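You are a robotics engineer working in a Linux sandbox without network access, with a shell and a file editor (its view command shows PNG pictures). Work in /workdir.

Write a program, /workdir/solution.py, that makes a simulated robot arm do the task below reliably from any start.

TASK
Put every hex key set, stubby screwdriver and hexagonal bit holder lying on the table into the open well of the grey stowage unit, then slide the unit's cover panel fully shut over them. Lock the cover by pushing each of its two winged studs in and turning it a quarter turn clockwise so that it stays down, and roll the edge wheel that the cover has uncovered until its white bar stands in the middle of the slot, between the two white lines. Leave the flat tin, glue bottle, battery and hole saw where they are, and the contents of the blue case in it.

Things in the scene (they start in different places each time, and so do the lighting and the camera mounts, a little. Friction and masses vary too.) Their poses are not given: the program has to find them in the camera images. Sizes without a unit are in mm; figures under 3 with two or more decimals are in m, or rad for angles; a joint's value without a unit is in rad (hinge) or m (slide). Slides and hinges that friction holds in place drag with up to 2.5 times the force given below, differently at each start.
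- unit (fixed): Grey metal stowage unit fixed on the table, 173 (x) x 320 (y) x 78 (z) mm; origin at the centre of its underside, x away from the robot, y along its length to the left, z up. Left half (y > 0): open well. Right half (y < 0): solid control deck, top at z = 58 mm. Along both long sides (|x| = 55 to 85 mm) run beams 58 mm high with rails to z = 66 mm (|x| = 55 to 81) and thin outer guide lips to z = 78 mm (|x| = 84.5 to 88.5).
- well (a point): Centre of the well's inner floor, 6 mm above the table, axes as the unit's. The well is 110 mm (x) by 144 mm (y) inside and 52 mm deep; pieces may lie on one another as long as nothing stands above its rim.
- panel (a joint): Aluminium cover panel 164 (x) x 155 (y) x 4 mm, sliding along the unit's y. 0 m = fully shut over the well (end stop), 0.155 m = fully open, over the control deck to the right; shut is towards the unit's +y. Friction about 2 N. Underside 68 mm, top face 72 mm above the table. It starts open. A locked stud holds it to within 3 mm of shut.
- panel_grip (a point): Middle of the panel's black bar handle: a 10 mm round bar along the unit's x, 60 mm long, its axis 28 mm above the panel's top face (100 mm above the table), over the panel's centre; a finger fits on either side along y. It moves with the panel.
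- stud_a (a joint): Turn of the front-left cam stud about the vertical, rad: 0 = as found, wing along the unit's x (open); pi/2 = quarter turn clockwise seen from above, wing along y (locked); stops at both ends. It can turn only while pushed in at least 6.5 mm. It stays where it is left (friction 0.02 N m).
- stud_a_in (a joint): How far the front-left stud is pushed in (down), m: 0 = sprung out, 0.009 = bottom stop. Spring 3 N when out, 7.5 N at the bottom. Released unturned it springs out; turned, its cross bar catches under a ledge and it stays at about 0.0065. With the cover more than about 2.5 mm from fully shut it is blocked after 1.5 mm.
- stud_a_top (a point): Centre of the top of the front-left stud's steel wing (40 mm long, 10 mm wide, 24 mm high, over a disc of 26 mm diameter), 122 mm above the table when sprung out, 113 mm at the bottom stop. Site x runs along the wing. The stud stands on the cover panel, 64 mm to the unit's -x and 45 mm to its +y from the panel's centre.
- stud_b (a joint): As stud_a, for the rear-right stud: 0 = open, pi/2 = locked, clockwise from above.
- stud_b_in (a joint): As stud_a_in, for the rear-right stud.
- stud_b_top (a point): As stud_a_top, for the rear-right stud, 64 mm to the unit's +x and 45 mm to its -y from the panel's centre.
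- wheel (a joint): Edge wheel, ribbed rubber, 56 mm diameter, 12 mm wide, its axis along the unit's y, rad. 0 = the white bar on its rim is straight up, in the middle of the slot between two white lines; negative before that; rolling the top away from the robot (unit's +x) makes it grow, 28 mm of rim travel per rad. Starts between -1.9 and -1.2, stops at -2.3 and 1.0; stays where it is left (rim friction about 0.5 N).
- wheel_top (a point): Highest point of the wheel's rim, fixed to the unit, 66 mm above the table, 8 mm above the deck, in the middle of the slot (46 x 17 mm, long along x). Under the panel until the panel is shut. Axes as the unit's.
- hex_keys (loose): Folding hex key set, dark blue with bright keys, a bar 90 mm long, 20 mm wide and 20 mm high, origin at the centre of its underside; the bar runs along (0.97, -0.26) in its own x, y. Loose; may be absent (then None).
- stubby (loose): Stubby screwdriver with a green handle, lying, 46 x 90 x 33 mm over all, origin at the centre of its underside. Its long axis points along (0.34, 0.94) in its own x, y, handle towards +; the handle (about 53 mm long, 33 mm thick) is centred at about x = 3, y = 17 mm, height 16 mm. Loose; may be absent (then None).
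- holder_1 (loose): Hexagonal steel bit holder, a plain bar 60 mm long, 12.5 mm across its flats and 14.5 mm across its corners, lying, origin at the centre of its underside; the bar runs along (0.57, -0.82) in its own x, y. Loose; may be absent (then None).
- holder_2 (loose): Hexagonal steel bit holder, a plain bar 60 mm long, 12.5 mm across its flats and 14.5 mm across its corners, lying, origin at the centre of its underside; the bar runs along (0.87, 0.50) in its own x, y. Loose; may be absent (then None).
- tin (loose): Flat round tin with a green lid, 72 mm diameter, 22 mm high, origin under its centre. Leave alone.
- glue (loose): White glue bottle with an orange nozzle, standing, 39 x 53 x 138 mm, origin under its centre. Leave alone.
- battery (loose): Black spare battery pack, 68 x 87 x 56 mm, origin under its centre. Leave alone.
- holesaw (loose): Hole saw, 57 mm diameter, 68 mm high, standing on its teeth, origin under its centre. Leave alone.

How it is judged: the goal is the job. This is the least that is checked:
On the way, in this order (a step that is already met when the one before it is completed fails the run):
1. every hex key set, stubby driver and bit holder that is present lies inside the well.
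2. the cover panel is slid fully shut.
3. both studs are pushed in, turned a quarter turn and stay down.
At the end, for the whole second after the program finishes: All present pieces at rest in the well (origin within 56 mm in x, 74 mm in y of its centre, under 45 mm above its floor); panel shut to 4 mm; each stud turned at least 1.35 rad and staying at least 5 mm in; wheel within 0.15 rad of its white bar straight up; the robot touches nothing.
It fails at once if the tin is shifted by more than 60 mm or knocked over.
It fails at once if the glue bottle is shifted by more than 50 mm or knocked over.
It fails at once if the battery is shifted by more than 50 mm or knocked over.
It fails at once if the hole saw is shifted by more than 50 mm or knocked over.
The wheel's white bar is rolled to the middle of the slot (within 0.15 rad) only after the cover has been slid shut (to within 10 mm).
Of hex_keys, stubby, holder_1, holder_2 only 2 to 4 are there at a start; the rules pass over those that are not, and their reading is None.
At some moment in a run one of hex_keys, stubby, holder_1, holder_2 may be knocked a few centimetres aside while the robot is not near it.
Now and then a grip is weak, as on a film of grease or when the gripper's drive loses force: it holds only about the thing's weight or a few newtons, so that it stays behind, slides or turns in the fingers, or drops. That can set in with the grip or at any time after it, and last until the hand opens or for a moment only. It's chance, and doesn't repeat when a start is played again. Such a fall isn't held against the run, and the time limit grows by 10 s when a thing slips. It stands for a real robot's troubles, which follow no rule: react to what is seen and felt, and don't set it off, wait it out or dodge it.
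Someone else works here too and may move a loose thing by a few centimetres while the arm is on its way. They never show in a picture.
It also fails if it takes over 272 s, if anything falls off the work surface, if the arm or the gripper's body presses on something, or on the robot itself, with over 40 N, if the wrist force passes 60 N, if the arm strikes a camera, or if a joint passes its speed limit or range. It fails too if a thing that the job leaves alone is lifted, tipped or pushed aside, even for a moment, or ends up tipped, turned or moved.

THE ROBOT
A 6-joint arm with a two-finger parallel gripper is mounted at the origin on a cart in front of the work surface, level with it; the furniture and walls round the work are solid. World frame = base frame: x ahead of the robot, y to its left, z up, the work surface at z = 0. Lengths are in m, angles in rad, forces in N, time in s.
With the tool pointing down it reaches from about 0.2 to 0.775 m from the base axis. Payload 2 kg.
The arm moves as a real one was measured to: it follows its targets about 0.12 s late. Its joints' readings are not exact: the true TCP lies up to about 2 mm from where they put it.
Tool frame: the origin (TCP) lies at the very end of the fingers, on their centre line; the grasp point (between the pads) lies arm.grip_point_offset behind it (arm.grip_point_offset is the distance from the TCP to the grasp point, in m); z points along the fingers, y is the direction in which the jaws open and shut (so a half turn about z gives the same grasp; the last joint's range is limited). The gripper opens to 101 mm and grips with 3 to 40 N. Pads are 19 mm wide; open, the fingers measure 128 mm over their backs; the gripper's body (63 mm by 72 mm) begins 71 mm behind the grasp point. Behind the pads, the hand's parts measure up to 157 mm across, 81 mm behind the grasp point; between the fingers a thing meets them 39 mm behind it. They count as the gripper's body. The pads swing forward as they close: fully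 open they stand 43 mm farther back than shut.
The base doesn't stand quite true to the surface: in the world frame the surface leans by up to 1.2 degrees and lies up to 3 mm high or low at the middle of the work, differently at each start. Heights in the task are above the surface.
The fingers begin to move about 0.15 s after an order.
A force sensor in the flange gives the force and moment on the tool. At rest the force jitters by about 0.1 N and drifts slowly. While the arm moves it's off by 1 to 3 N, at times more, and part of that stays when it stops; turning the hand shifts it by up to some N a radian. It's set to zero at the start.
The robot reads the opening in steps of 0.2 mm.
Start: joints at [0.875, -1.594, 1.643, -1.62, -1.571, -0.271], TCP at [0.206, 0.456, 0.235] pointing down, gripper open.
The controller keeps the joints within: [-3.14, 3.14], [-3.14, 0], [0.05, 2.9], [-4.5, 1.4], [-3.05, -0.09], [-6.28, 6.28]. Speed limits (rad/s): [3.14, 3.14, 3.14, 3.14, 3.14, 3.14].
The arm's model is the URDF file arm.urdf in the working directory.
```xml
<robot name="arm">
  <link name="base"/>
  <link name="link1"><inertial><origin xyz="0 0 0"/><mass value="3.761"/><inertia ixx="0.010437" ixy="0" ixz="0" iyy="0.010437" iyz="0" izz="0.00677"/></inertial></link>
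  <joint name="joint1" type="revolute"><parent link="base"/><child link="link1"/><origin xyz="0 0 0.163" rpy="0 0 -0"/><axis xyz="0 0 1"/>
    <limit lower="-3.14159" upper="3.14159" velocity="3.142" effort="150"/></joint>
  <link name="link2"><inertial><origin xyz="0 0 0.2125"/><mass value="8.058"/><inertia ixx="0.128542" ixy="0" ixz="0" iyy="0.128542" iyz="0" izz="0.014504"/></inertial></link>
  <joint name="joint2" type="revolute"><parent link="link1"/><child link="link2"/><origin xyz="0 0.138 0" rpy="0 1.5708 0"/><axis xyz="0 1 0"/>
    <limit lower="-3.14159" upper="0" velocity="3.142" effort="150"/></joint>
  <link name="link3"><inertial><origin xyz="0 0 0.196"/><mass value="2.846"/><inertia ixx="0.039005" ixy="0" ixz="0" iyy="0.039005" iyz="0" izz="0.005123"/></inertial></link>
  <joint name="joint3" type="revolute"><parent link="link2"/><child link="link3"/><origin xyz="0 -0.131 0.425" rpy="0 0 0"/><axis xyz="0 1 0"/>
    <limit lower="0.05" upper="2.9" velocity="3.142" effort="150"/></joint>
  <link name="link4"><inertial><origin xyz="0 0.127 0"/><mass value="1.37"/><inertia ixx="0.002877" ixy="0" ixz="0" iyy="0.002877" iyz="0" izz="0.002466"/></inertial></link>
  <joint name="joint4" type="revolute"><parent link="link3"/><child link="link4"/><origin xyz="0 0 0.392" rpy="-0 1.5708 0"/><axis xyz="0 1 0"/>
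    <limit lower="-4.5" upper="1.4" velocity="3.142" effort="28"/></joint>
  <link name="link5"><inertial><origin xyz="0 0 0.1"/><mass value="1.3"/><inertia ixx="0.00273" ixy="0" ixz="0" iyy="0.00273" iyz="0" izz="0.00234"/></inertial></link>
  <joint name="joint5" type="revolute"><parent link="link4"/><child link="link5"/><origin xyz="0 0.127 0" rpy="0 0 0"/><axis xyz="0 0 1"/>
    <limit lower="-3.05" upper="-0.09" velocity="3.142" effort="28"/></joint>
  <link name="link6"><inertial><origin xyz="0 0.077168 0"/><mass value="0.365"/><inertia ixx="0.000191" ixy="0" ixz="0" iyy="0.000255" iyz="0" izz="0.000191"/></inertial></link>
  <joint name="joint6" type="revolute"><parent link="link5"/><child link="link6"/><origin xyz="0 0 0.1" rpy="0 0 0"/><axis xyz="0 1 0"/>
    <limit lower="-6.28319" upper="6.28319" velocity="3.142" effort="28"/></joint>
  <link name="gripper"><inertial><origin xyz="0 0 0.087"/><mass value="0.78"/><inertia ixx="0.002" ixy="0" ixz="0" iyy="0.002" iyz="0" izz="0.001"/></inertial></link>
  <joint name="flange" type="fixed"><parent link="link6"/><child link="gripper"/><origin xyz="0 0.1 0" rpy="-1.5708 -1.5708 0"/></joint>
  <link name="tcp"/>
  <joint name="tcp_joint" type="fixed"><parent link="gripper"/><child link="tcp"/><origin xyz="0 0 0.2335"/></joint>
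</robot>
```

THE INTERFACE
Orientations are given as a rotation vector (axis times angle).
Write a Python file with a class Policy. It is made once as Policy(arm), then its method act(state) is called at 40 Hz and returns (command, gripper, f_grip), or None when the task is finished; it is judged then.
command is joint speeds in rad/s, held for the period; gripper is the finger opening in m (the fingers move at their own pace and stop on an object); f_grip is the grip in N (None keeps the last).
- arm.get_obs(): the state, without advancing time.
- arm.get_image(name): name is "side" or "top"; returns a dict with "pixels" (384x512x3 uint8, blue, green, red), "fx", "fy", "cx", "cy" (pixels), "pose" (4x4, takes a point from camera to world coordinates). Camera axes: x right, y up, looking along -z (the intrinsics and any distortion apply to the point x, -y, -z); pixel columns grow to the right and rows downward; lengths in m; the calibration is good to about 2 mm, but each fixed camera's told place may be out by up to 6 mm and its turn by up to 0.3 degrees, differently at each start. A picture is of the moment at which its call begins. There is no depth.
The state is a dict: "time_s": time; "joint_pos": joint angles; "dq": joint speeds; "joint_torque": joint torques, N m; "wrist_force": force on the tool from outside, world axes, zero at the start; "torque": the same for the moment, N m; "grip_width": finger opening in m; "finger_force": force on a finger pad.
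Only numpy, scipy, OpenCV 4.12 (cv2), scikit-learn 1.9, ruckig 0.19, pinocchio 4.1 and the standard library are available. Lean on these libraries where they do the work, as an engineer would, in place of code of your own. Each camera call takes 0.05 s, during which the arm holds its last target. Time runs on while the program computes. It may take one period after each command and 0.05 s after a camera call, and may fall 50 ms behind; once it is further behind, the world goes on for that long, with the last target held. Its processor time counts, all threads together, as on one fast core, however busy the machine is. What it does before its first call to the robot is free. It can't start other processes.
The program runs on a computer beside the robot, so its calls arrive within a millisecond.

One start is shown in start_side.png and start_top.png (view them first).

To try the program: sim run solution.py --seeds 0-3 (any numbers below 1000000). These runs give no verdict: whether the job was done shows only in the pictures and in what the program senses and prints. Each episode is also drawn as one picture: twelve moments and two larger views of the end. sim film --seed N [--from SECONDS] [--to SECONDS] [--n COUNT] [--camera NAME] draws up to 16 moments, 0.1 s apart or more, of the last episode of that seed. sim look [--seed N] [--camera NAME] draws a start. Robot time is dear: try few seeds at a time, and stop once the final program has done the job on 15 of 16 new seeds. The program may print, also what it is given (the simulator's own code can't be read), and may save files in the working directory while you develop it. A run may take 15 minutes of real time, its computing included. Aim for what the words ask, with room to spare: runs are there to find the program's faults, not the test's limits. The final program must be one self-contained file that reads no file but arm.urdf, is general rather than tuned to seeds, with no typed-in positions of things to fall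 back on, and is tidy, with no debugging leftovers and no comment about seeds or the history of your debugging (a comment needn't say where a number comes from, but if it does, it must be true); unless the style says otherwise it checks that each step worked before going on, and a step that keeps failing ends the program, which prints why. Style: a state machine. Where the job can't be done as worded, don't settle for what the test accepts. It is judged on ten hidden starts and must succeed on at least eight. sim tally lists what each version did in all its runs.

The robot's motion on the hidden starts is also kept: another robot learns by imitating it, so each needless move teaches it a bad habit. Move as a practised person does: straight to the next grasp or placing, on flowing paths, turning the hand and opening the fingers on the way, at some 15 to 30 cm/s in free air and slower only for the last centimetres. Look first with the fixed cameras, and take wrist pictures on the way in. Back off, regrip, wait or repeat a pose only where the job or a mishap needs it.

View /workdir/start_side.png

View /workdir/start_top.png

```bash
cd /workdir; ls -la; sim --help; sim run --help; sim look --help; sim film --help; nproc; python3 -V; cat arm.urdf | head -50
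```

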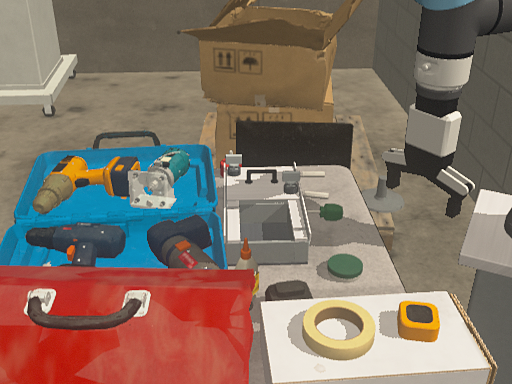

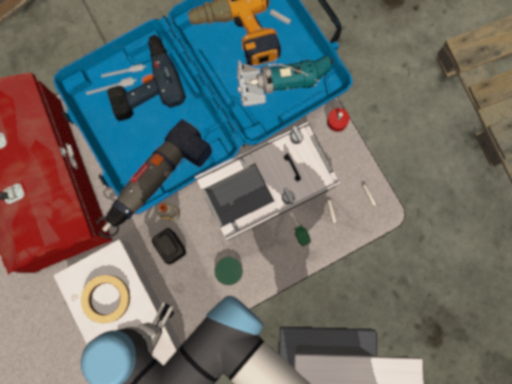

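```text
total 576
drwxr-xr-x  3 agent agent   4096 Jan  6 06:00 .
drwxr-xr-x 23 root  root    4096 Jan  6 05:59 ..
-rw-r--r--  1 agent agent   2854 Jan  1  1970 arm.urdf
drwxr-xr-x  2 agent agent   4096 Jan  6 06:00 pics
-rw-r--r--  1 agent agent 301231 Jan  1  1970 start_side.png
-rw-r--r--  1 agent agent 268860 Jan  1  1970 start_top.png
usage: sim [-h] {run,look,film,tally} ...

positional arguments:
  {run,look,film,tally}

options:
  -h, --help            show this help message and exit
usage: sim run [-h] [--seeds SEEDS] [--film] program

positional arguments:
  program

options:
  -h, --help     show this help message and exit
  --seeds SEEDS
  --film
usage: sim look [-h] [--seed SEED] [--camera CAMERA]

options:
  -h, --help       show this help message and exit
  --seed SEED
  --camera CAMERA
usage: sim film [-h] [--seed SEED] [--from START] [--to STOP] [--n N]
                [--camera CAMERA]

options:
  -h, --help       show this help message and exit
  --seed SEED
  --from START
  --to STOP
  --n N
  --camera CAMERA
4
Python 3.13.15
<robot name="arm">
  <link name="base"/>
  <link name="link1"><inertial><origin xyz="0 0 0"/><mass value="3.761"/><inertia ixx="0.010437" ixy="0" ixz="0" iyy="0.010437" iyz="0" izz="0.00677"/></inertial></link>
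  <joint name="joint1" type="revolute"><parent link="base"/><child link="link1"/><origin xyz="0 0 0.163" rpy="0 0 -0"/><axis xyz="0 0 1"/>
    <limit lower="-3.14159" upper="3.14159" velocity="3.142" effort="150"/></joint>
  <link name="link2"><inertial><origin xyz="0 0 0.2125"/><mass value="8.058"/><inertia ixx="0.128542" ixy="0" ixz="0" iyy="0.128542" iyz="0" izz="0.014504"/></inertial></link>
  <joint name="joint2" type="revolute"><parent link="link1"/><child link="link2"/><origin xyz="0 0.138 0" rpy="0 1.5708 0"/><axis xyz="0 1 0"/>
    <limit lower="-3.14159" upper="0" velocity="3.142" effort="150"/></joint>
  <link name="link3"><inertial><origin xyz="0 0 0.196"/><mass value="2.846"/><inertia ixx="0.039005" ixy="0" ixz="0" iyy="0.039005" iyz="0" izz="0.005123"/></inertial></link>
  <joint name="joint3" type="revolute"><parent link="link2"/><child link="link3"/><origin xyz="0 -0.131 0.425" rpy="0 0 0"/><axis xyz="0 1 0"/>
    <limit lower="0.05" upper="2.9" velocity="3.142" effort="150"/></joint>
  <link name="link4"><inertial><origin xyz="0 0.127 0"/><mass value="1.37"/><inertia ixx="0.002877" ixy="0" ixz="0" iyy="0.002877" iyz="0" izz="0.002466"/></inertial></link>
  <joint name="joint4" type="revolute"><parent link="link3"/><child link="link4"/><origin xyz="0 0 0.392" rpy="-0 1.5708 0"/><axis xyz="0 1 0"/>
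    <limit lower="-4.5" upper="1.4" velocity="3.142" effort="28"/></joint>
  <link name="link5"><inertial><origin xyz="0 0 0.1"/><mass value="1.3"/><inertia ixx="0.00273" ixy="0" ixz="0" iyy="0.00273" iyz="0" izz="0.00234"/></inertial></link>
  <joint name="joint5" type="revolute"><parent link="link4"/><child link="link5"/><origin xyz="0 0.127 0" rpy="0 0 0"/><axis xyz="0 0 1"/>
    <limit lower="-3.05" upper="-0.09" velocity="3.142" effort="28"/></joint>
  <link name="link6"><inertial><origin xyz="0 0.077168 0"/><mass value="0.365"/><inertia ixx="0.000191" ixy="0" ixz="0" iyy="0.000255" iyz="0" izz="0.000191"/></inertial></link>
  <joint name="joint6" type="revolute"><parent link="link5"/><child link="link6"/><origin xyz="0 0 0.1" rpy="0 0 0"/><axis xyz="0 1 0"/>
    <limit lower="-6.28319" upper="6.28319" velocity="3.142" effort="28"/></joint>
  <link name="gripper"><inertial><origin xyz="0 0 0.087"/><mass value="0.78"/><inertia ixx="0.002" ixy="0" ixz="0" iyy="0.002" iyz="0" izz="0.001"/></inertial></link>
  <joint name="flange" type="fixed"><parent link="link6"/><child link="gripper"/><origin xyz="0 0.1 0" rpy="-1.5708 -1.5708 0"/></joint>
  <link name="tcp"/>
  <joint name="tcp_joint" type="fixed"><parent link="gripper"/><child link="tcp"/><origin xyz="0 0 0.2335"/></joint>
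</robot>
```

```bash
cd /workdir; mkdir -p data; cat > probe.py <<'E'
import numpy as np, pickle, time, os
class Policy:
    def __init__(s, arm):
        s.arm=arm
        print([a for a in dir(arm) if not a.startswith('_')], arm.grip_point_offset)
    def act(s, st):
        d={n:[s.arm.get_image(n) for _ in range(2)] for n in ('side','top')}
        d['st']=st
        i=len(os.listdir('data'))
        pickle.dump(d,open(f'data/p{i}.pkl','wb'))
        np.set_printoptions(precision=4,suppress=True)
        print(i,st)
        for n in ('side','top'): print({k:v for k,v in d[n][0].items() if k!='pixels'})
        return None
E
time sim run probe.py --seeds 0-1; ls pics data; sim look --seed 2; sim look --seed 2 --camera foo
```

```text
seed 0: ran (1.5 s)
  peaks (forces smoothed over 0.04 s; joint_speed as a share of its limit): {'wrist_N': 0.03, 'joint_speed': 0.0}
  printed:
    ['MotionError', 'get_image', 'get_obs', 'grip_point_offset'] 0.015
    1 {'time_s': 0.0, 'joint_pos': array([ 0.8747, -1.5939,  1.6434, -1.6203, -1.5708, -0.2713]), 'dq': array([ 0.0005, -0.0002, -0.0018, -0.0011, -0.0018, -0.0004]), 'joint_torque': array([ -0.0102, -21.7586, -22.4774,  -2.4123,  -0.0187,   0.0129]), 'wrist_force': array([0., 0., 0.]), 'torque': array([-0.    , -0.0004,  0.0003]), 'finger_force': 0.0, 'grip_width': 0.1008}
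    {'fx': 600.9450471443474, 'fy': 600.9450471443474, 'cx': 263.36767578166535, 'cy': 193.9600764846212, 'pose': array([[-0.9207,  0.179 , -0.3467,  0.0955],
           [-0.3898, -0.46  ,  0.7978,  1.2836],
           [-0.0167,  0.8697,  0.4933,  0.7558],
           [ 0.    ,  0.    ,  0.    ,  1.    ]])}
    {'fx': 539.7581043021187, 'fy': 539.7581043021187, 'cx': 261.87311025159306, 'cy': 182.8955924166602, 'pose': array([[ 0.0026,  0.9822, -0.1879,  0.3303],
           [-1.    ,  0.0009, -0.009 ,  0.2366],
           [-0.0087,  0.1879,  0.9821,  1.3915],
           [ 0.    ,  0.    ,  0.    ,  1.    ]])}
seed 1: ran (1.5 s)
  peaks (forces smoothed over 0.04 s; joint_speed as a share of its limit): {'wrist_N': 0.02, 'joint_speed': 0.0}
  printed:
    ['MotionError', 'get_image', 'get_obs', 'grip_point_offset'] 0.015
    0 {'time_s': 0.0, 'joint_pos': array([ 0.8747, -1.5939,  1.6434, -1.6203, -1.5708, -0.2713]), 'dq': array([-0.0004,  0.0002, -0.0015,  0.0002,  0.0018,  0.0014]), 'joint_torque': array([ -0.421 , -20.9704, -22.514 ,  -2.4416,   0.009 ,   0.03  ]), 'wrist_force': array([0., 0., 0.]), 'torque': array([0.0049, 0.0033, 0.0018]), 'finger_force': 0.0, 'grip_width': 0.1008}
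    {'fx': 600.9450471443474, 'fy': 600.9450471443474, 'cx': 263.36767578166535, 'cy': 193.9600764846212, 'pose': array([[-0.9274,  0.1966, -0.3181,  0.1255],
           [-0.3739, -0.466 ,  0.8019,  1.2977],
           [ 0.0094,  0.8627,  0.5057,  0.7706],
           [ 0.    ,  0.    ,  0.    ,  1.    ]])}
    {'fx': 539.7581043021187, 'fy': 539.7581043021187, 'cx': 261.87311025159306, 'cy': 182.8955924166602, 'pose': array([[-0.019 ,  0.9888, -0.1477,  0.3525],
           [-0.9998, -0.018 ,  0.0078,  0.243 ],
           [ 0.005 ,  0.1479,  0.989 ,  1.3877],
           [ 0.    ,  0.    ,  0.    ,  1.    ]])}
2 run
data:
p0.pkl
p1.pkl

pics:
picture: /workdir/pics/look_1.png

real	0m10.799s
user	0m0.049s
sys	0m0.000s
refused: cameras: side, top
```

View /workdir/pics/look_1.png

```bash
cd /workdir; cat > v.py <<'E'
import pickle,cv2,numpy as np
ims=[]
for i in range(2):
    d=pickle.load(open(f'data/p{i}.pkl','rb'))
    ims.append(np.hstack([cv2.resize(d[n][0]['pixels'],None,fx=2,fy=2,interpolation=cv2.INTER_CUBIC) for n in('top','side')]))
    print([np.std(d[n][0]['pixels'].astype(float)-d[n][1]['pixels']) for n in ('top','side')], d['top'][0].keys(), np.abs(d['top'][0]['pose']-d['top'][1]['pose']).max())
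cv2.imwrite('t.png',np.vstack(ims))
E
python3 v.py; python3 -c "import matplotlib, mujoco"; pip list 2>/dev/null
```

View /workdir/t.png

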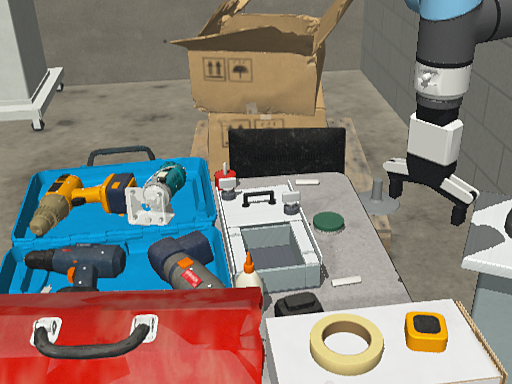

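```text
[np.float64(1.2260474872745322), np.float64(1.9517180057424652)] dict_keys(['pixels', 'fx', 'fy', 'cx', 'cy', 'pose']) 0.0
[np.float64(1.1949647771313712), np.float64(1.870043258986713)] dict_keys(['pixels', 'fx', 'fy', 'cx', 'cy', 'pose']) 0.0
Traceback (most recent call last):
  File "<string>", line 1, in <module>
    import matplotlib, mujoco
ModuleNotFoundError: No module named 'matplotlib'
```

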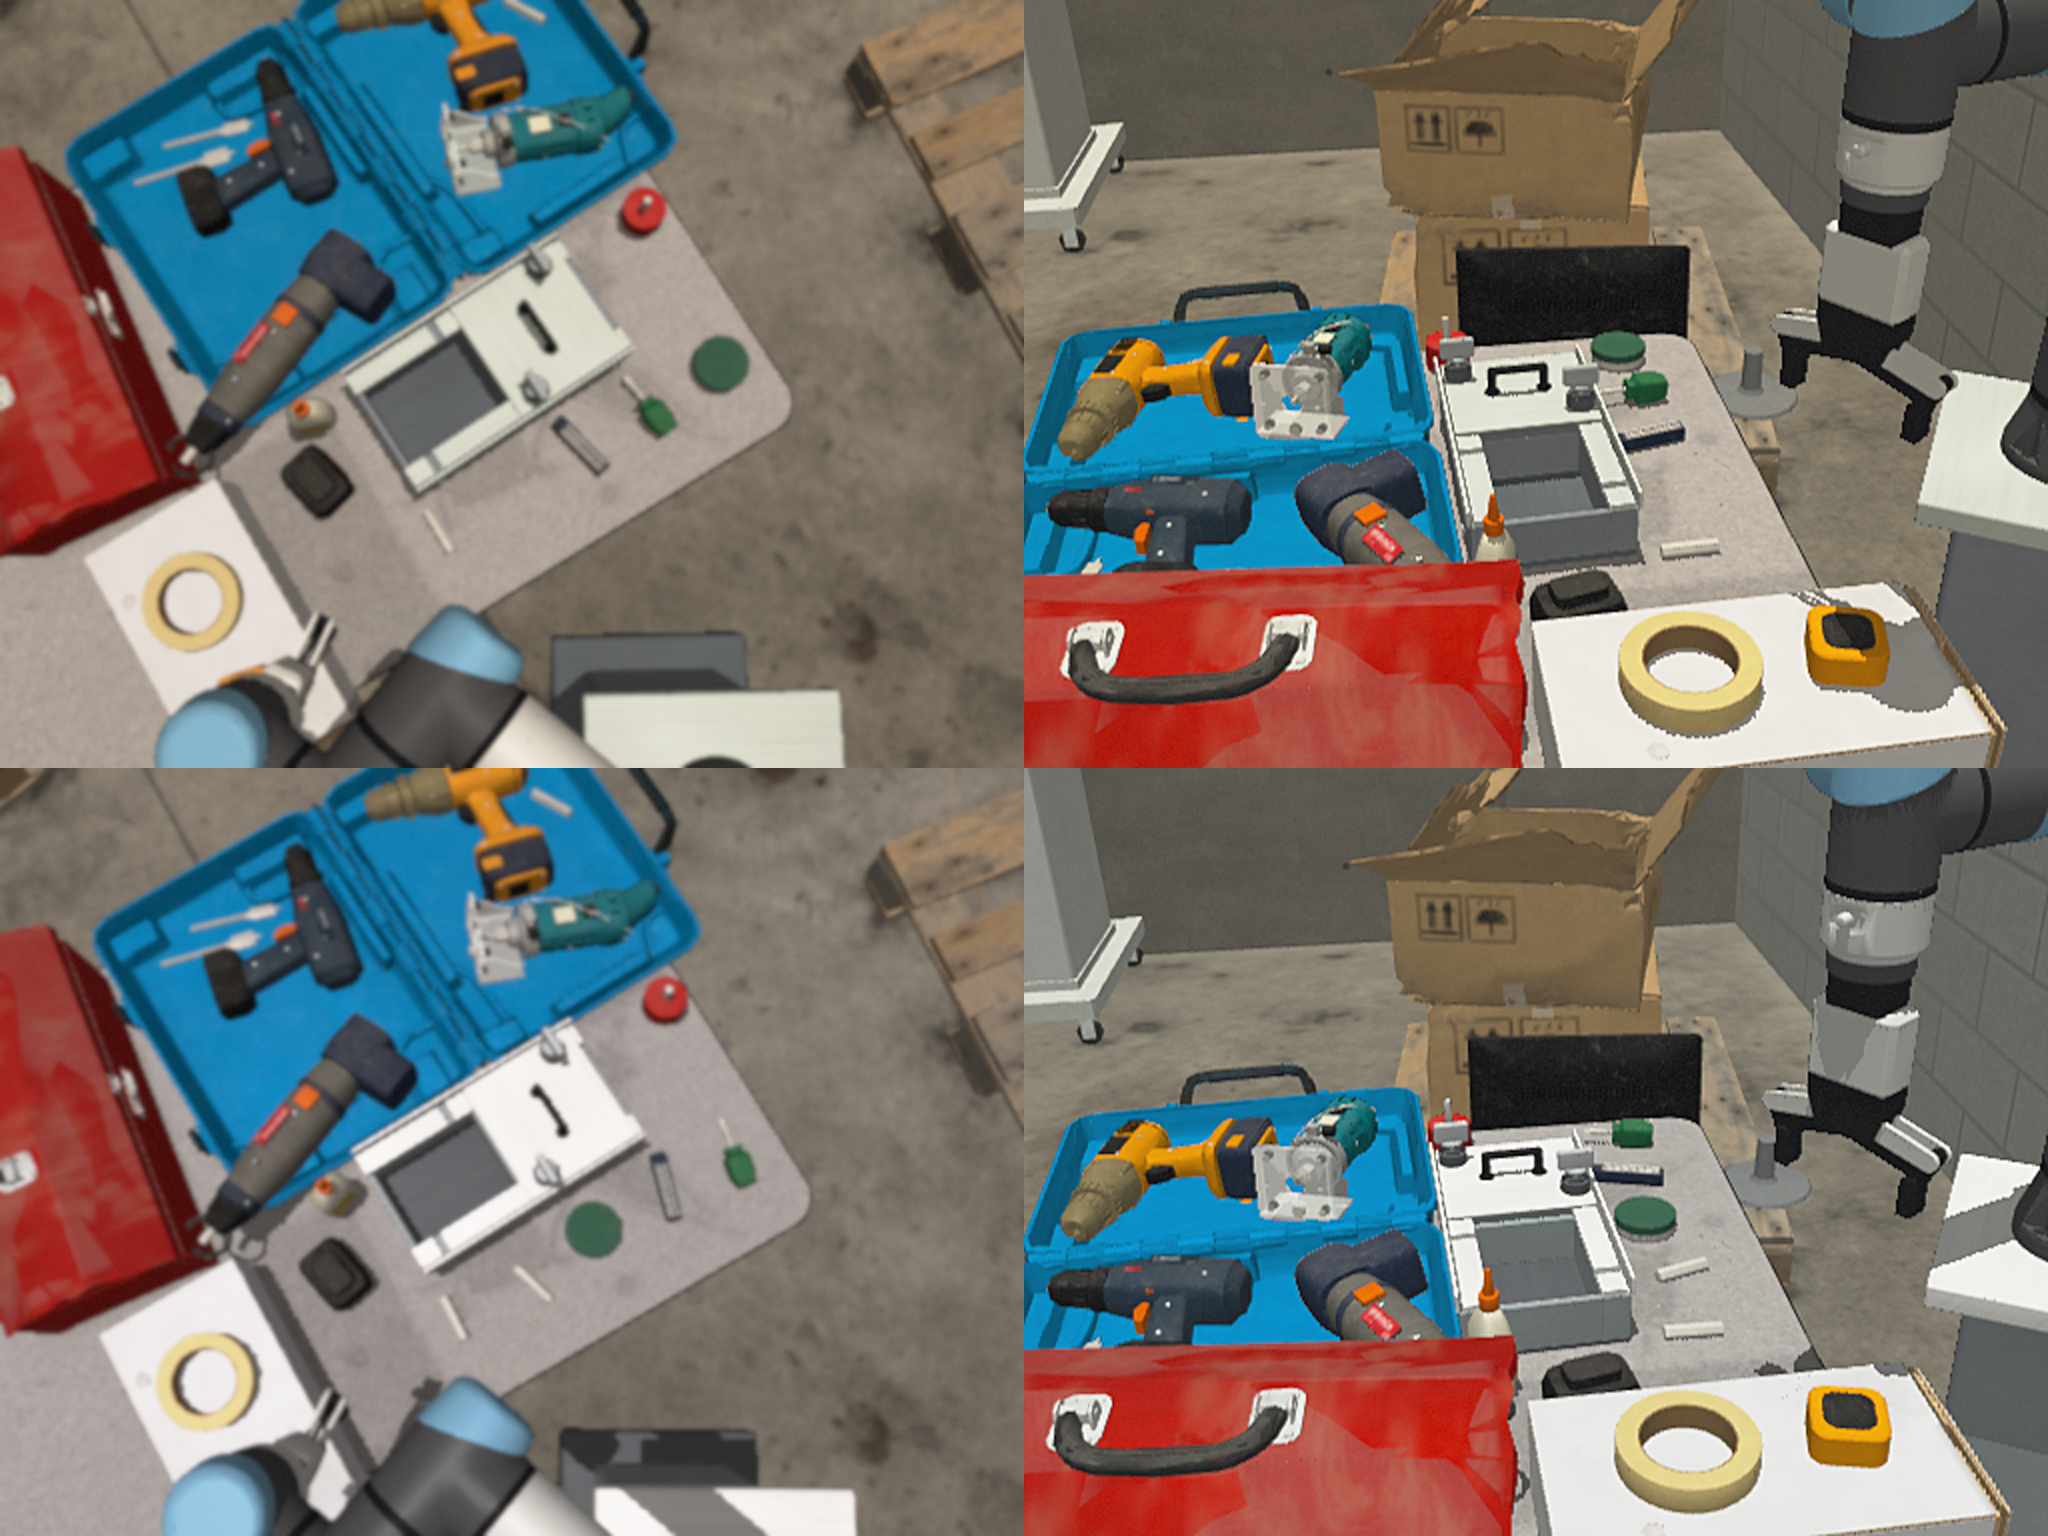

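```bash
cd /workdir; rm data/*; cat > probe.py <<'E'
import numpy as np, pickle, time, os
class Policy:
    def __init__(s, arm):
        s.arm=arm
    def act(s, st):
        d={n:s.arm.get_image(n) for n in ('side','top')}
        i=int(abs(d['top']['pose'][0,3])*1e7)%100000
        pickle.dump(d,open(f'data/p{i}.pkl','wb'))
        print('id',i)
        return None
E
sim run probe.py --seeds 0-19 | grep -E "seed|id" | grep -v peaks > ids.txt; python3 - <<'E'
import re,os
t=open('ids.txt').read()
for s,i in re.findall(r'seed (\d+):.*?id (\d+)',t,re.S): os.rename(f'data/p{i}.pkl',f'data/s{s}.pkl')
E
ls data; cat > v.py <<'E'
import pickle,cv2,numpy as np
ims=[]
for i in range(20):
    d=pickle.load(open(f'data/s{i}.pkl','rb'))
    ims.append(cv2.resize(d['top']['pixels'][80:345,130:430],None,fx=1.5,fy=1.5,interpolation=cv2.INTER_CUBIC))
cv2.imwrite('t.png',np.vstack([np.hstack(ims[4*r:4*r+4]) for r in range(5)]))
E
python3 v.py
```

View /workdir/t.png

```text
s0.pkl
s1.pkl
s10.pkl
s11.pkl
s12.pkl
s13.pkl
s14.pkl
s15.pkl
s16.pkl
s17.pkl
s18.pkl
s19.pkl
s2.pkl
s3.pkl
s4.pkl
s5.pkl
s6.pkl
s7.pkl
s8.pkl
s9.pkl
```

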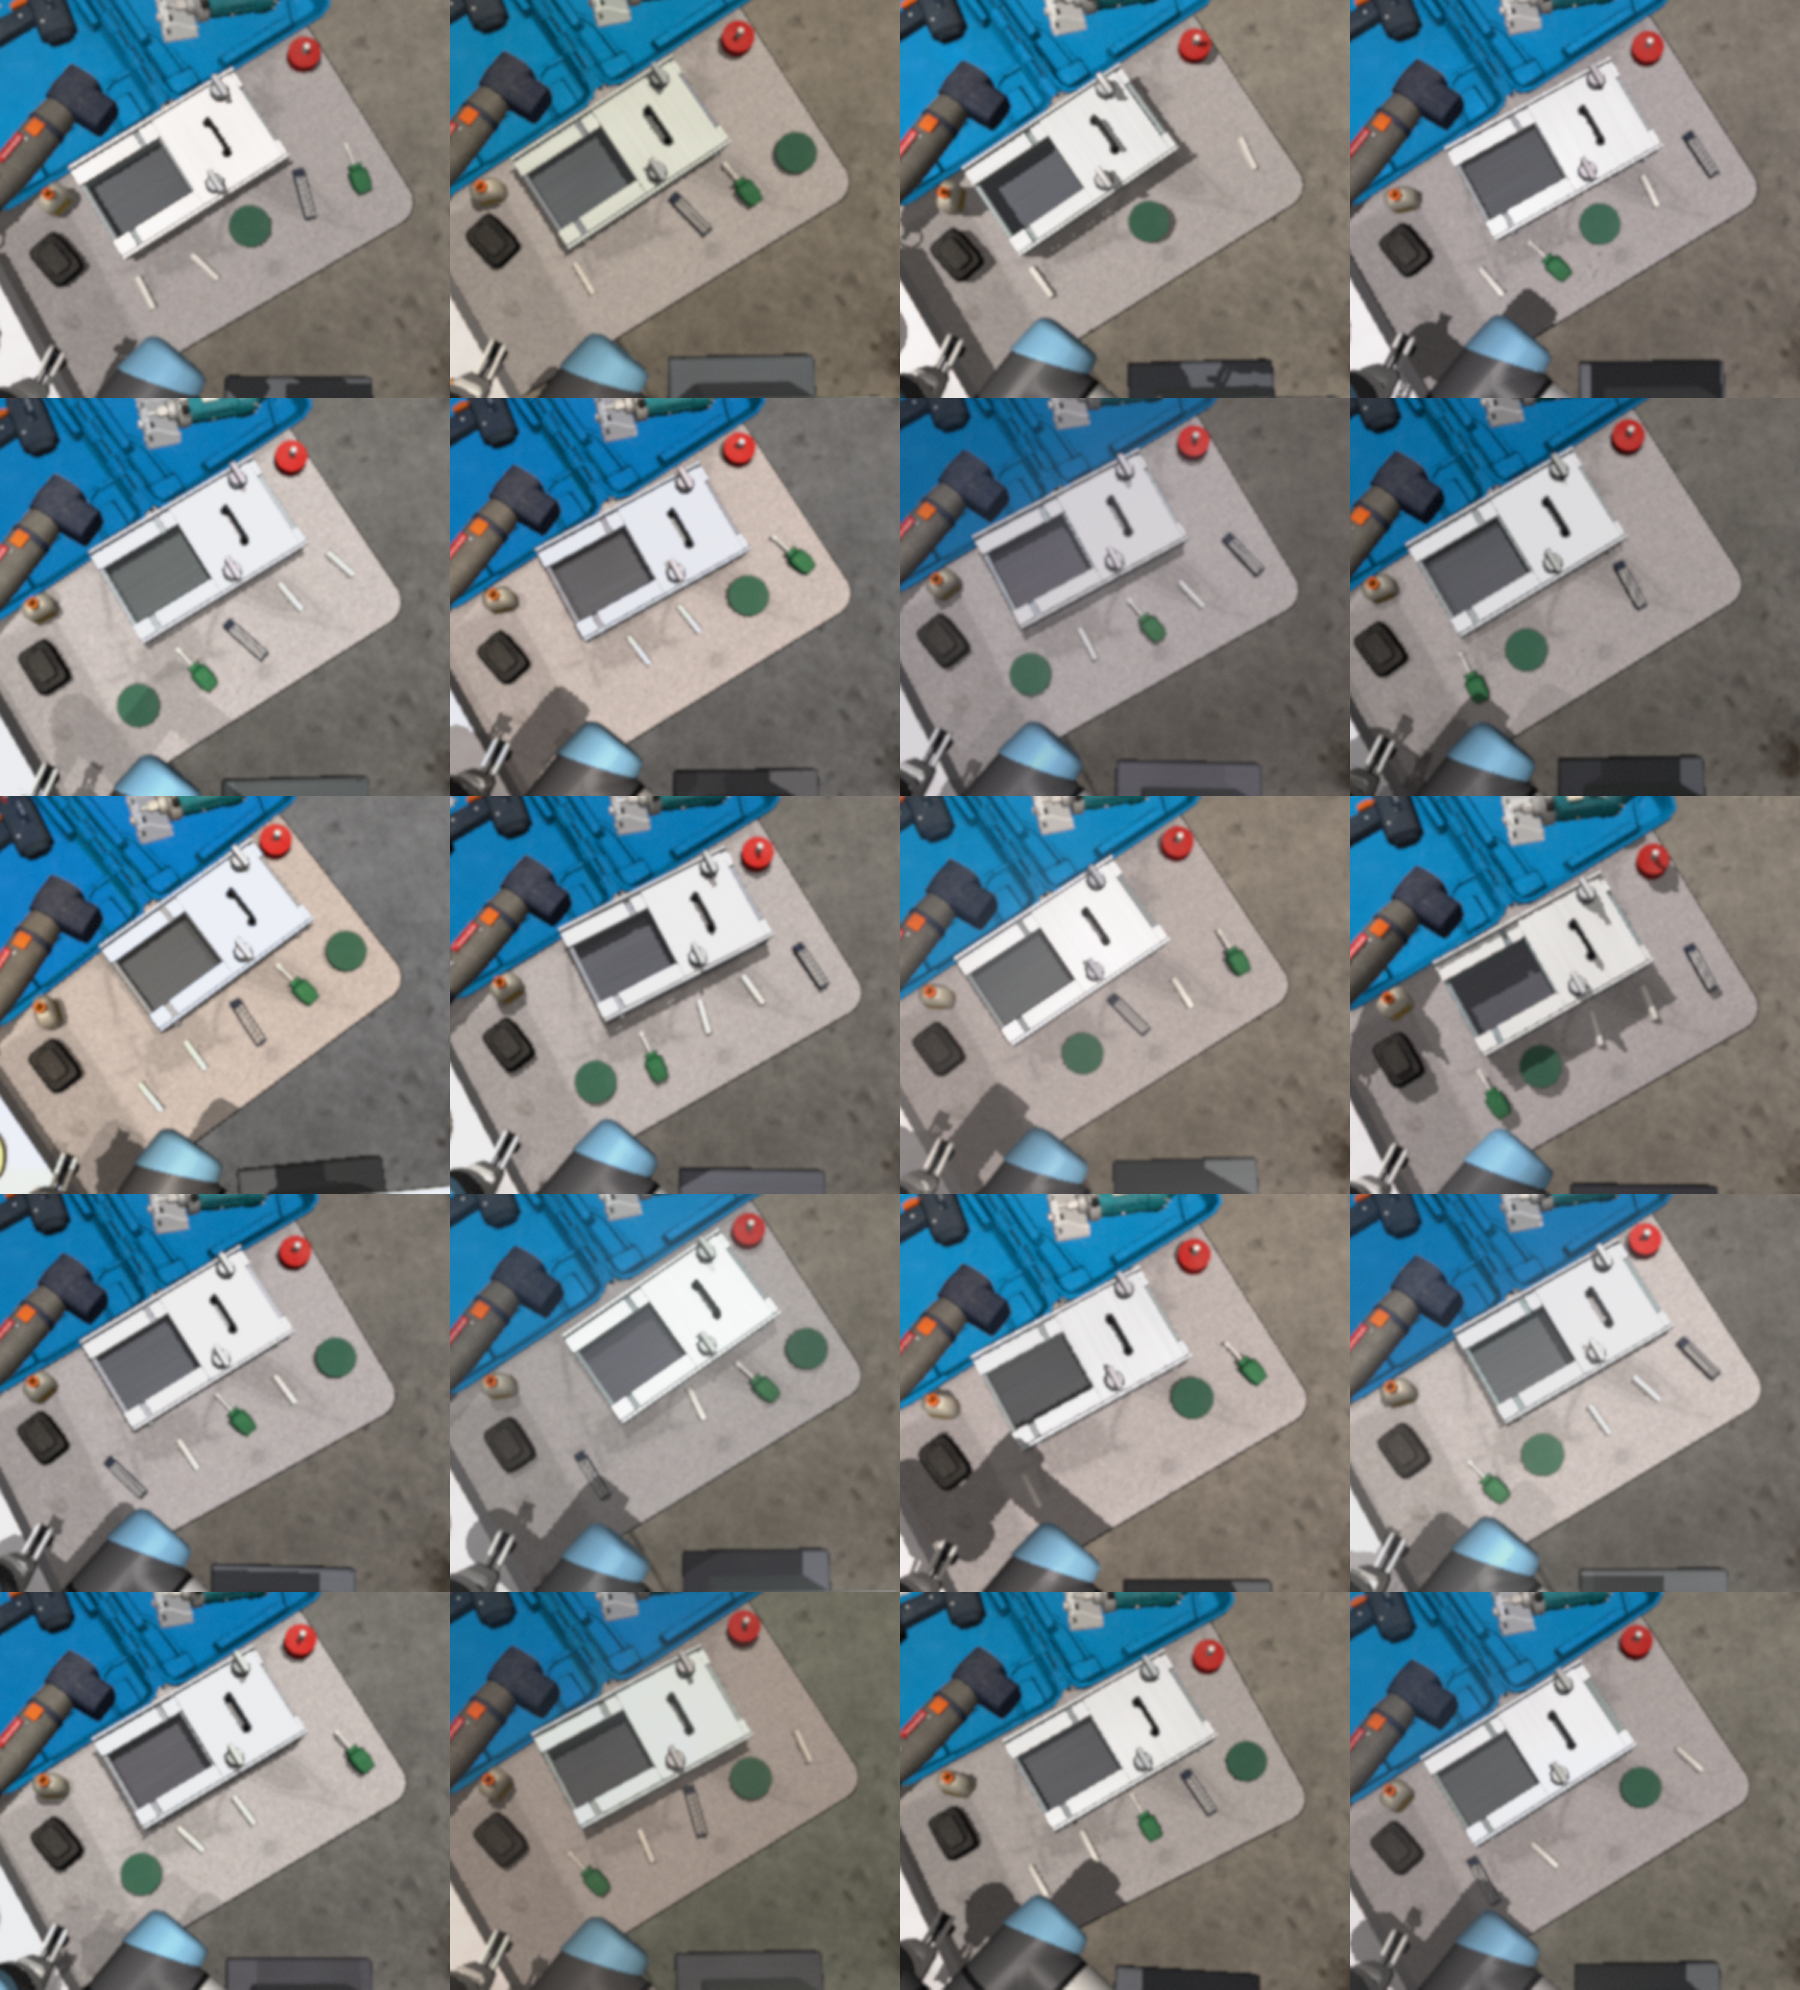

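```bash
cd /workdir; cat > v.py <<'E'
import pickle,cv2,numpy as np
ims=[]
for i in (1,11,14):
    d=pickle.load(open(f'data/s{i}.pkl','rb'))
    ims.append(np.hstack([cv2.resize(d['top']['pixels'][115:275,160:370],None,fx=4,fy=4,interpolation=cv2.INTER_CUBIC),cv2.resize(d['side']['pixels'][145:305,190:400],None,fx=4,fy=4,interpolation=cv2.INTER_NEAREST)]))
cv2.imwrite('t.png',np.vstack(ims))
E
python3 v.py
```

View /workdir/t.png

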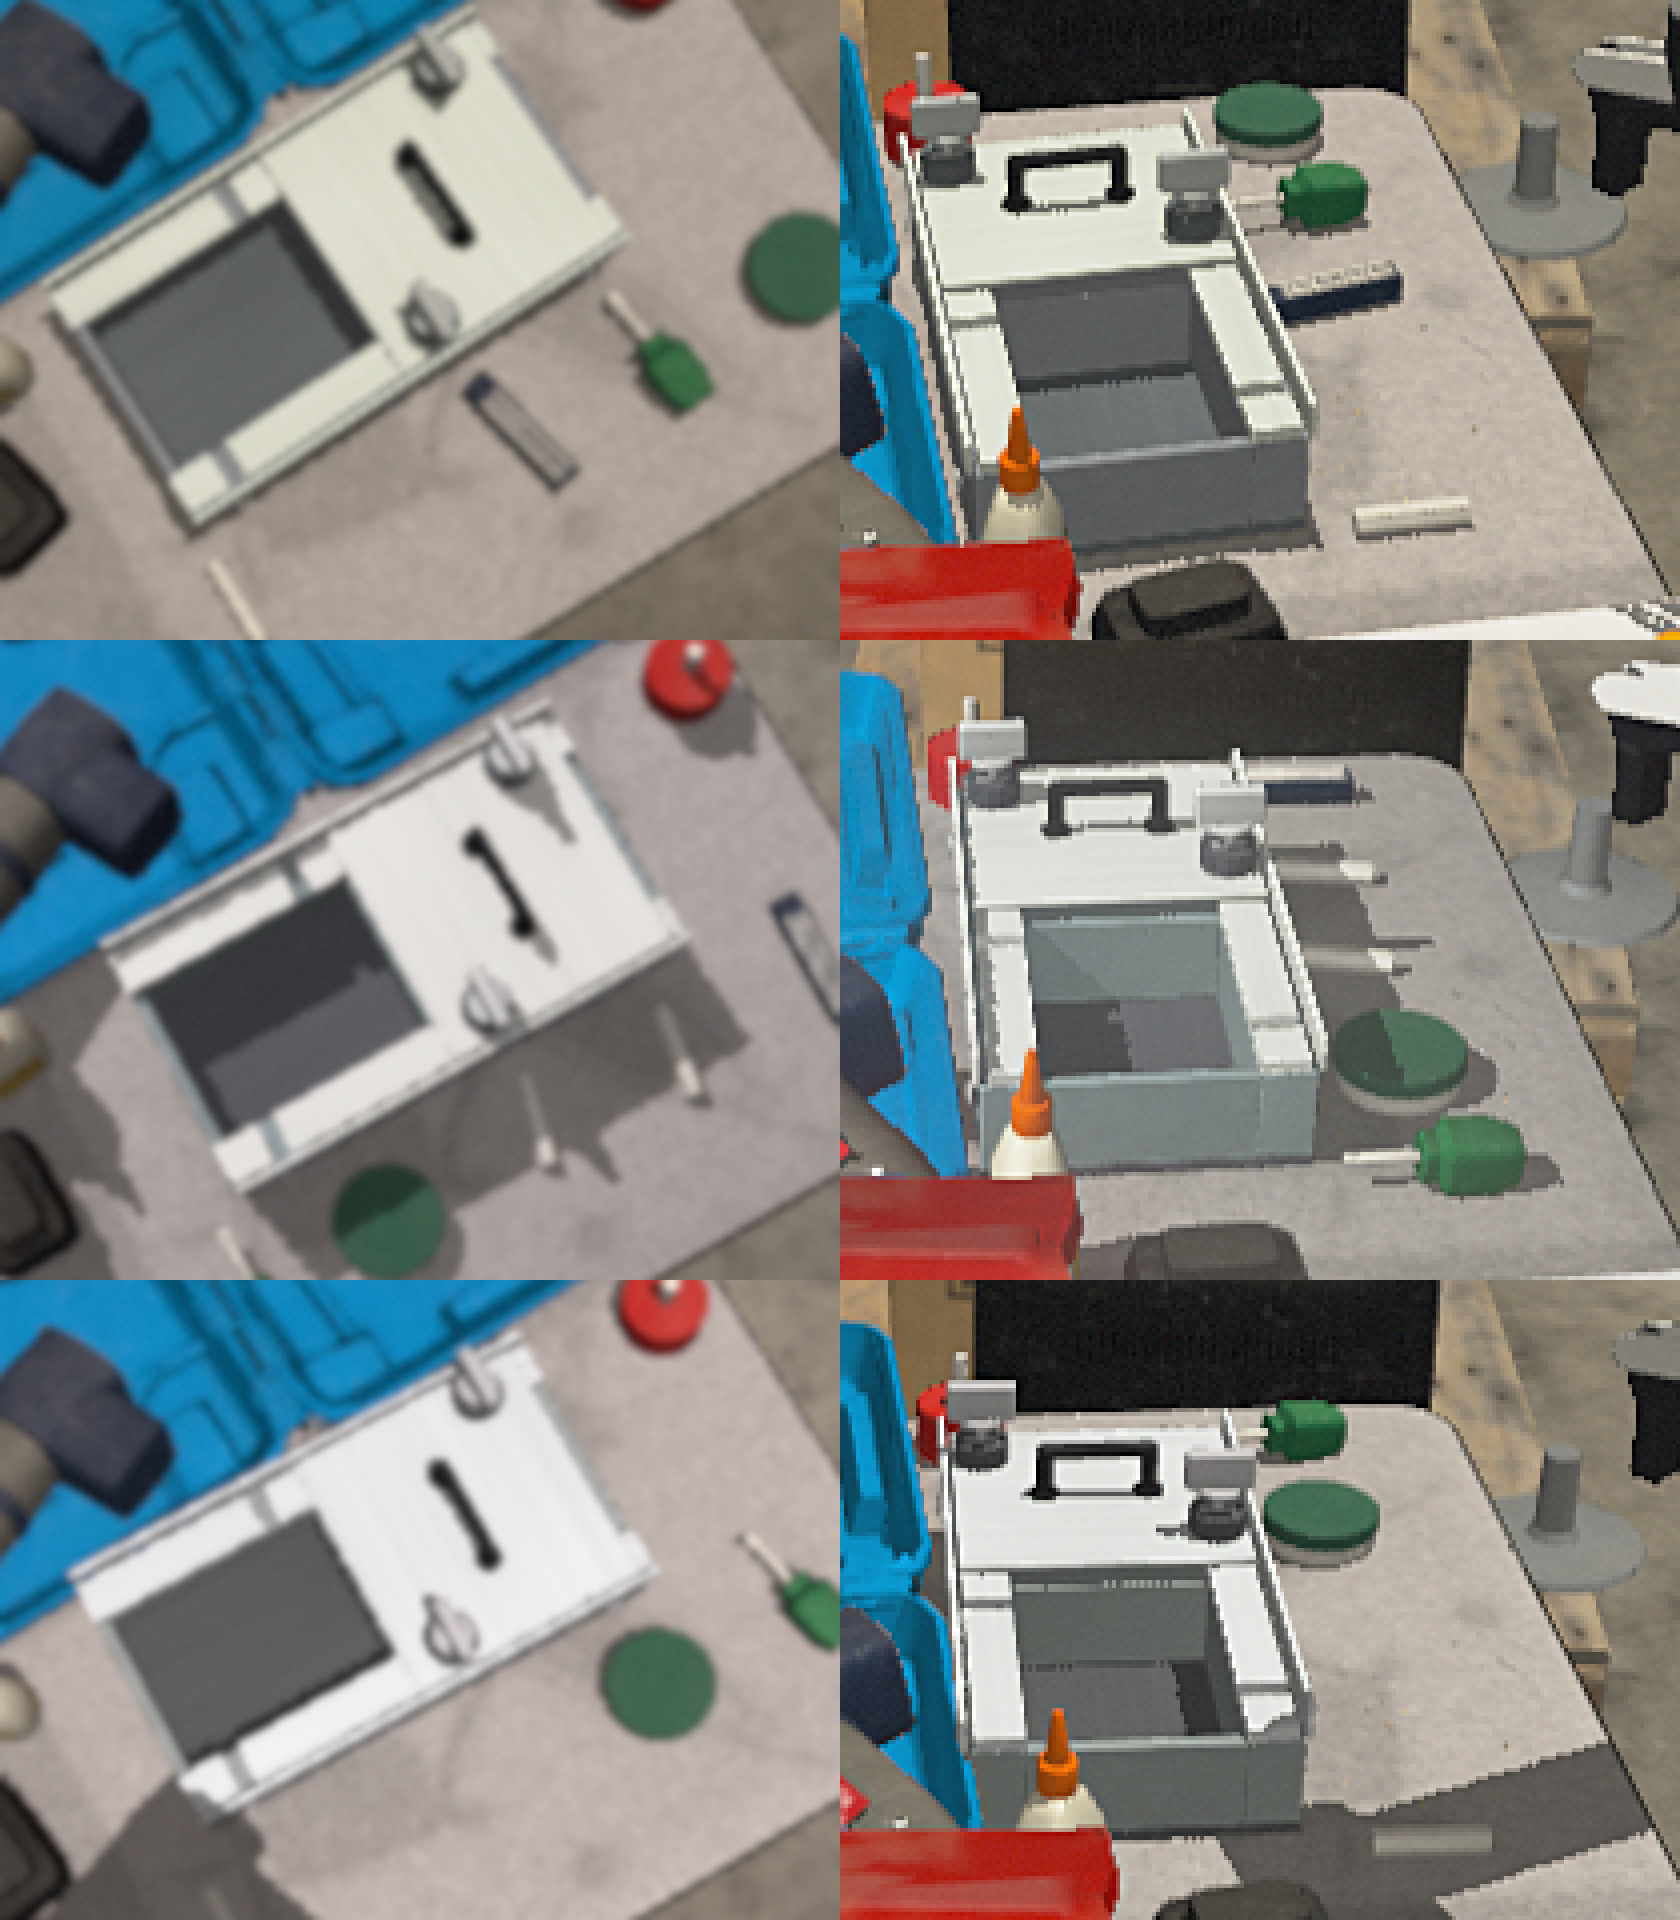

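```bash
cd /workdir; cat > per.py <<'E'
import numpy as np, cv2, pickle
from scipy.spatial.transform import Rotation as Rot
class View:
    def __init__(s, im, shift=(0,0)):
        s.bgr=im['pixels']; s.pose=np.array(im['pose'])
        s.K=np.array([[im['fx'],0,im['cx']+shift[0]],[0,im['fy'],im['cy']+shift[1]],[0,0,1.]])
        s.P=s.K@np.diag([1.,-1,-1])@np.linalg.inv(s.pose)[:3]
        s.grey=s.bgr.astype(np.float32).mean(2)
    def project(s,p,T=np.eye(4)):
        M=s.P@T; h=np.asarray(p)@M[:,:3].T+M[:,3]
        return h[...,:2]/h[...,2:]
    def plan(s,img,T,z,x0,y0,nx,ny,res):
        # rows along x, cols along y
        G=np.array([[0,res,x0],[res,0,y0],[0,0,z],[0,0,1.]])
        return cv2.warpPerspective(img,s.P@T@G,(ny,nx),flags=cv2.INTER_LINEAR|cv2.WARP_INVERSE_MAP,borderMode=cv2.BORDER_REPLICATE)
def frame(p):
    T=np.eye(4); T[:3,3]=p[:3]; T[:3,:3]=Rot.from_euler('ZYX',[p[3],p[4],p[5]]).as_matrix(); return T
def coarse(top):
    res=.004
    xs,ys=np.meshgrid(np.arange(-20,21)*res,np.arange(-38,39)*res,indexing='ij')
    t=np.ones(xs.shape,np.float32)
    t[(abs(xs)<.055)&(ys>.003)]=0
    t[(abs(xs)<.033)&(abs(ys+.081)<.007)]=0
    t=cv2.GaussianBlur(t,(0,0),1)
    g=top.bgr.min(2).astype(np.float32)
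    best=(-1,)
    for yaw in np.radians(np.arange(-72,73,3)):
        T=frame([.5,0,0,yaw,0,0])
        im=top.plan(g,T,.068,-.34,-.44,171,221,res)
        r=cv2.matchTemplate(im,t,cv2.TM_CCOEFF_NORMED)
        _,m,_,(c,rw)=cv2.minMaxLoc(r)
        if m>best[0]: best=(m,(T@[-.34+(rw+20)*res,-.44+(c+38)*res,0,1])[:3],yaw)
    return best[0],np.r_[best[1],best[2],0,0]
def load(i):
    d=pickle.load(open(f'data/s{i}.pkl','rb')); return d
E
cat > v.py <<'E'
from per import *
import time
A=[];B=[]
for i in range(20):
    d=load(i); top=View(d['top']); side=View(d['side'])
    t=time.time(); m,p=coarse(top); print(i,round(m,2),p.round(3),round(time.time()-t,3))
    A.append(top.plan(top.bgr,frame(p),.068,-.12,-.2,480,800,.0005).astype(float))
im=np.mean(A,0).astype(np.uint8)
for y in np.arange(-.2,.2,.02): cv2.line(im,(int((y+.2)/.0005),0),(int((y+.2)/.0005),15),(0,0,255))
cv2.imwrite('t.png',cv2.resize(im,None,fx=2,fy=2))
E
python3 v.py
```

View /workdir/t.png

```text
0 0.93 [0.569 0.283 0.    0.576 0.    0.   ] 0.072
1 0.88 [0.554 0.283 0.    0.576 0.    0.   ] 0.072
2 0.9 [0.559 0.291 0.    0.576 0.    0.   ] 0.074
3 0.94 [0.574 0.232 0.    0.524 0.    0.   ] 0.067
4 0.92 [0.592 0.233 0.    0.524 0.    0.   ] 0.066
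5 0.93 [0.577 0.246 0.    0.471 0.    0.   ] 0.07
6 0.93 [0.585 0.261 0.    0.524 0.    0.   ] 0.071
7 0.93 [0.577 0.266 0.    0.524 0.    0.   ] 0.071
8 0.93 [0.604 0.212 0.    0.524 0.    0.   ] 0.076
9 0.91 [0.604 0.228 0.    0.471 0.    0.   ] 0.073
10 0.92 [0.567 0.287 0.    0.576 0.    0.   ] 0.075
11 0.91 [0.558 0.251 0.    0.524 0.    0.   ] 0.066
12 0.93 [0.588 0.253 0.    0.576 0.    0.   ] 0.072
13 0.93 [0.593 0.209 0.    0.576 0.    0.   ] 0.066
14 0.93 [0.568 0.275 0.    0.524 0.    0.   ] 0.065
15 0.91 [0.596 0.226 0.    0.524 0.    0.   ] 0.068
16 0.92 [0.579 0.239 0.    0.524 0.    0.   ] 0.072
17 0.92 [0.568 0.255 0.    0.471 0.    0.   ] 0.069
18 0.93 [0.579 0.238 0.    0.576 0.    0.   ] 0.088
19 0.91 [0.56  0.28  0.    0.524 0.    0.   ] 0.093
```

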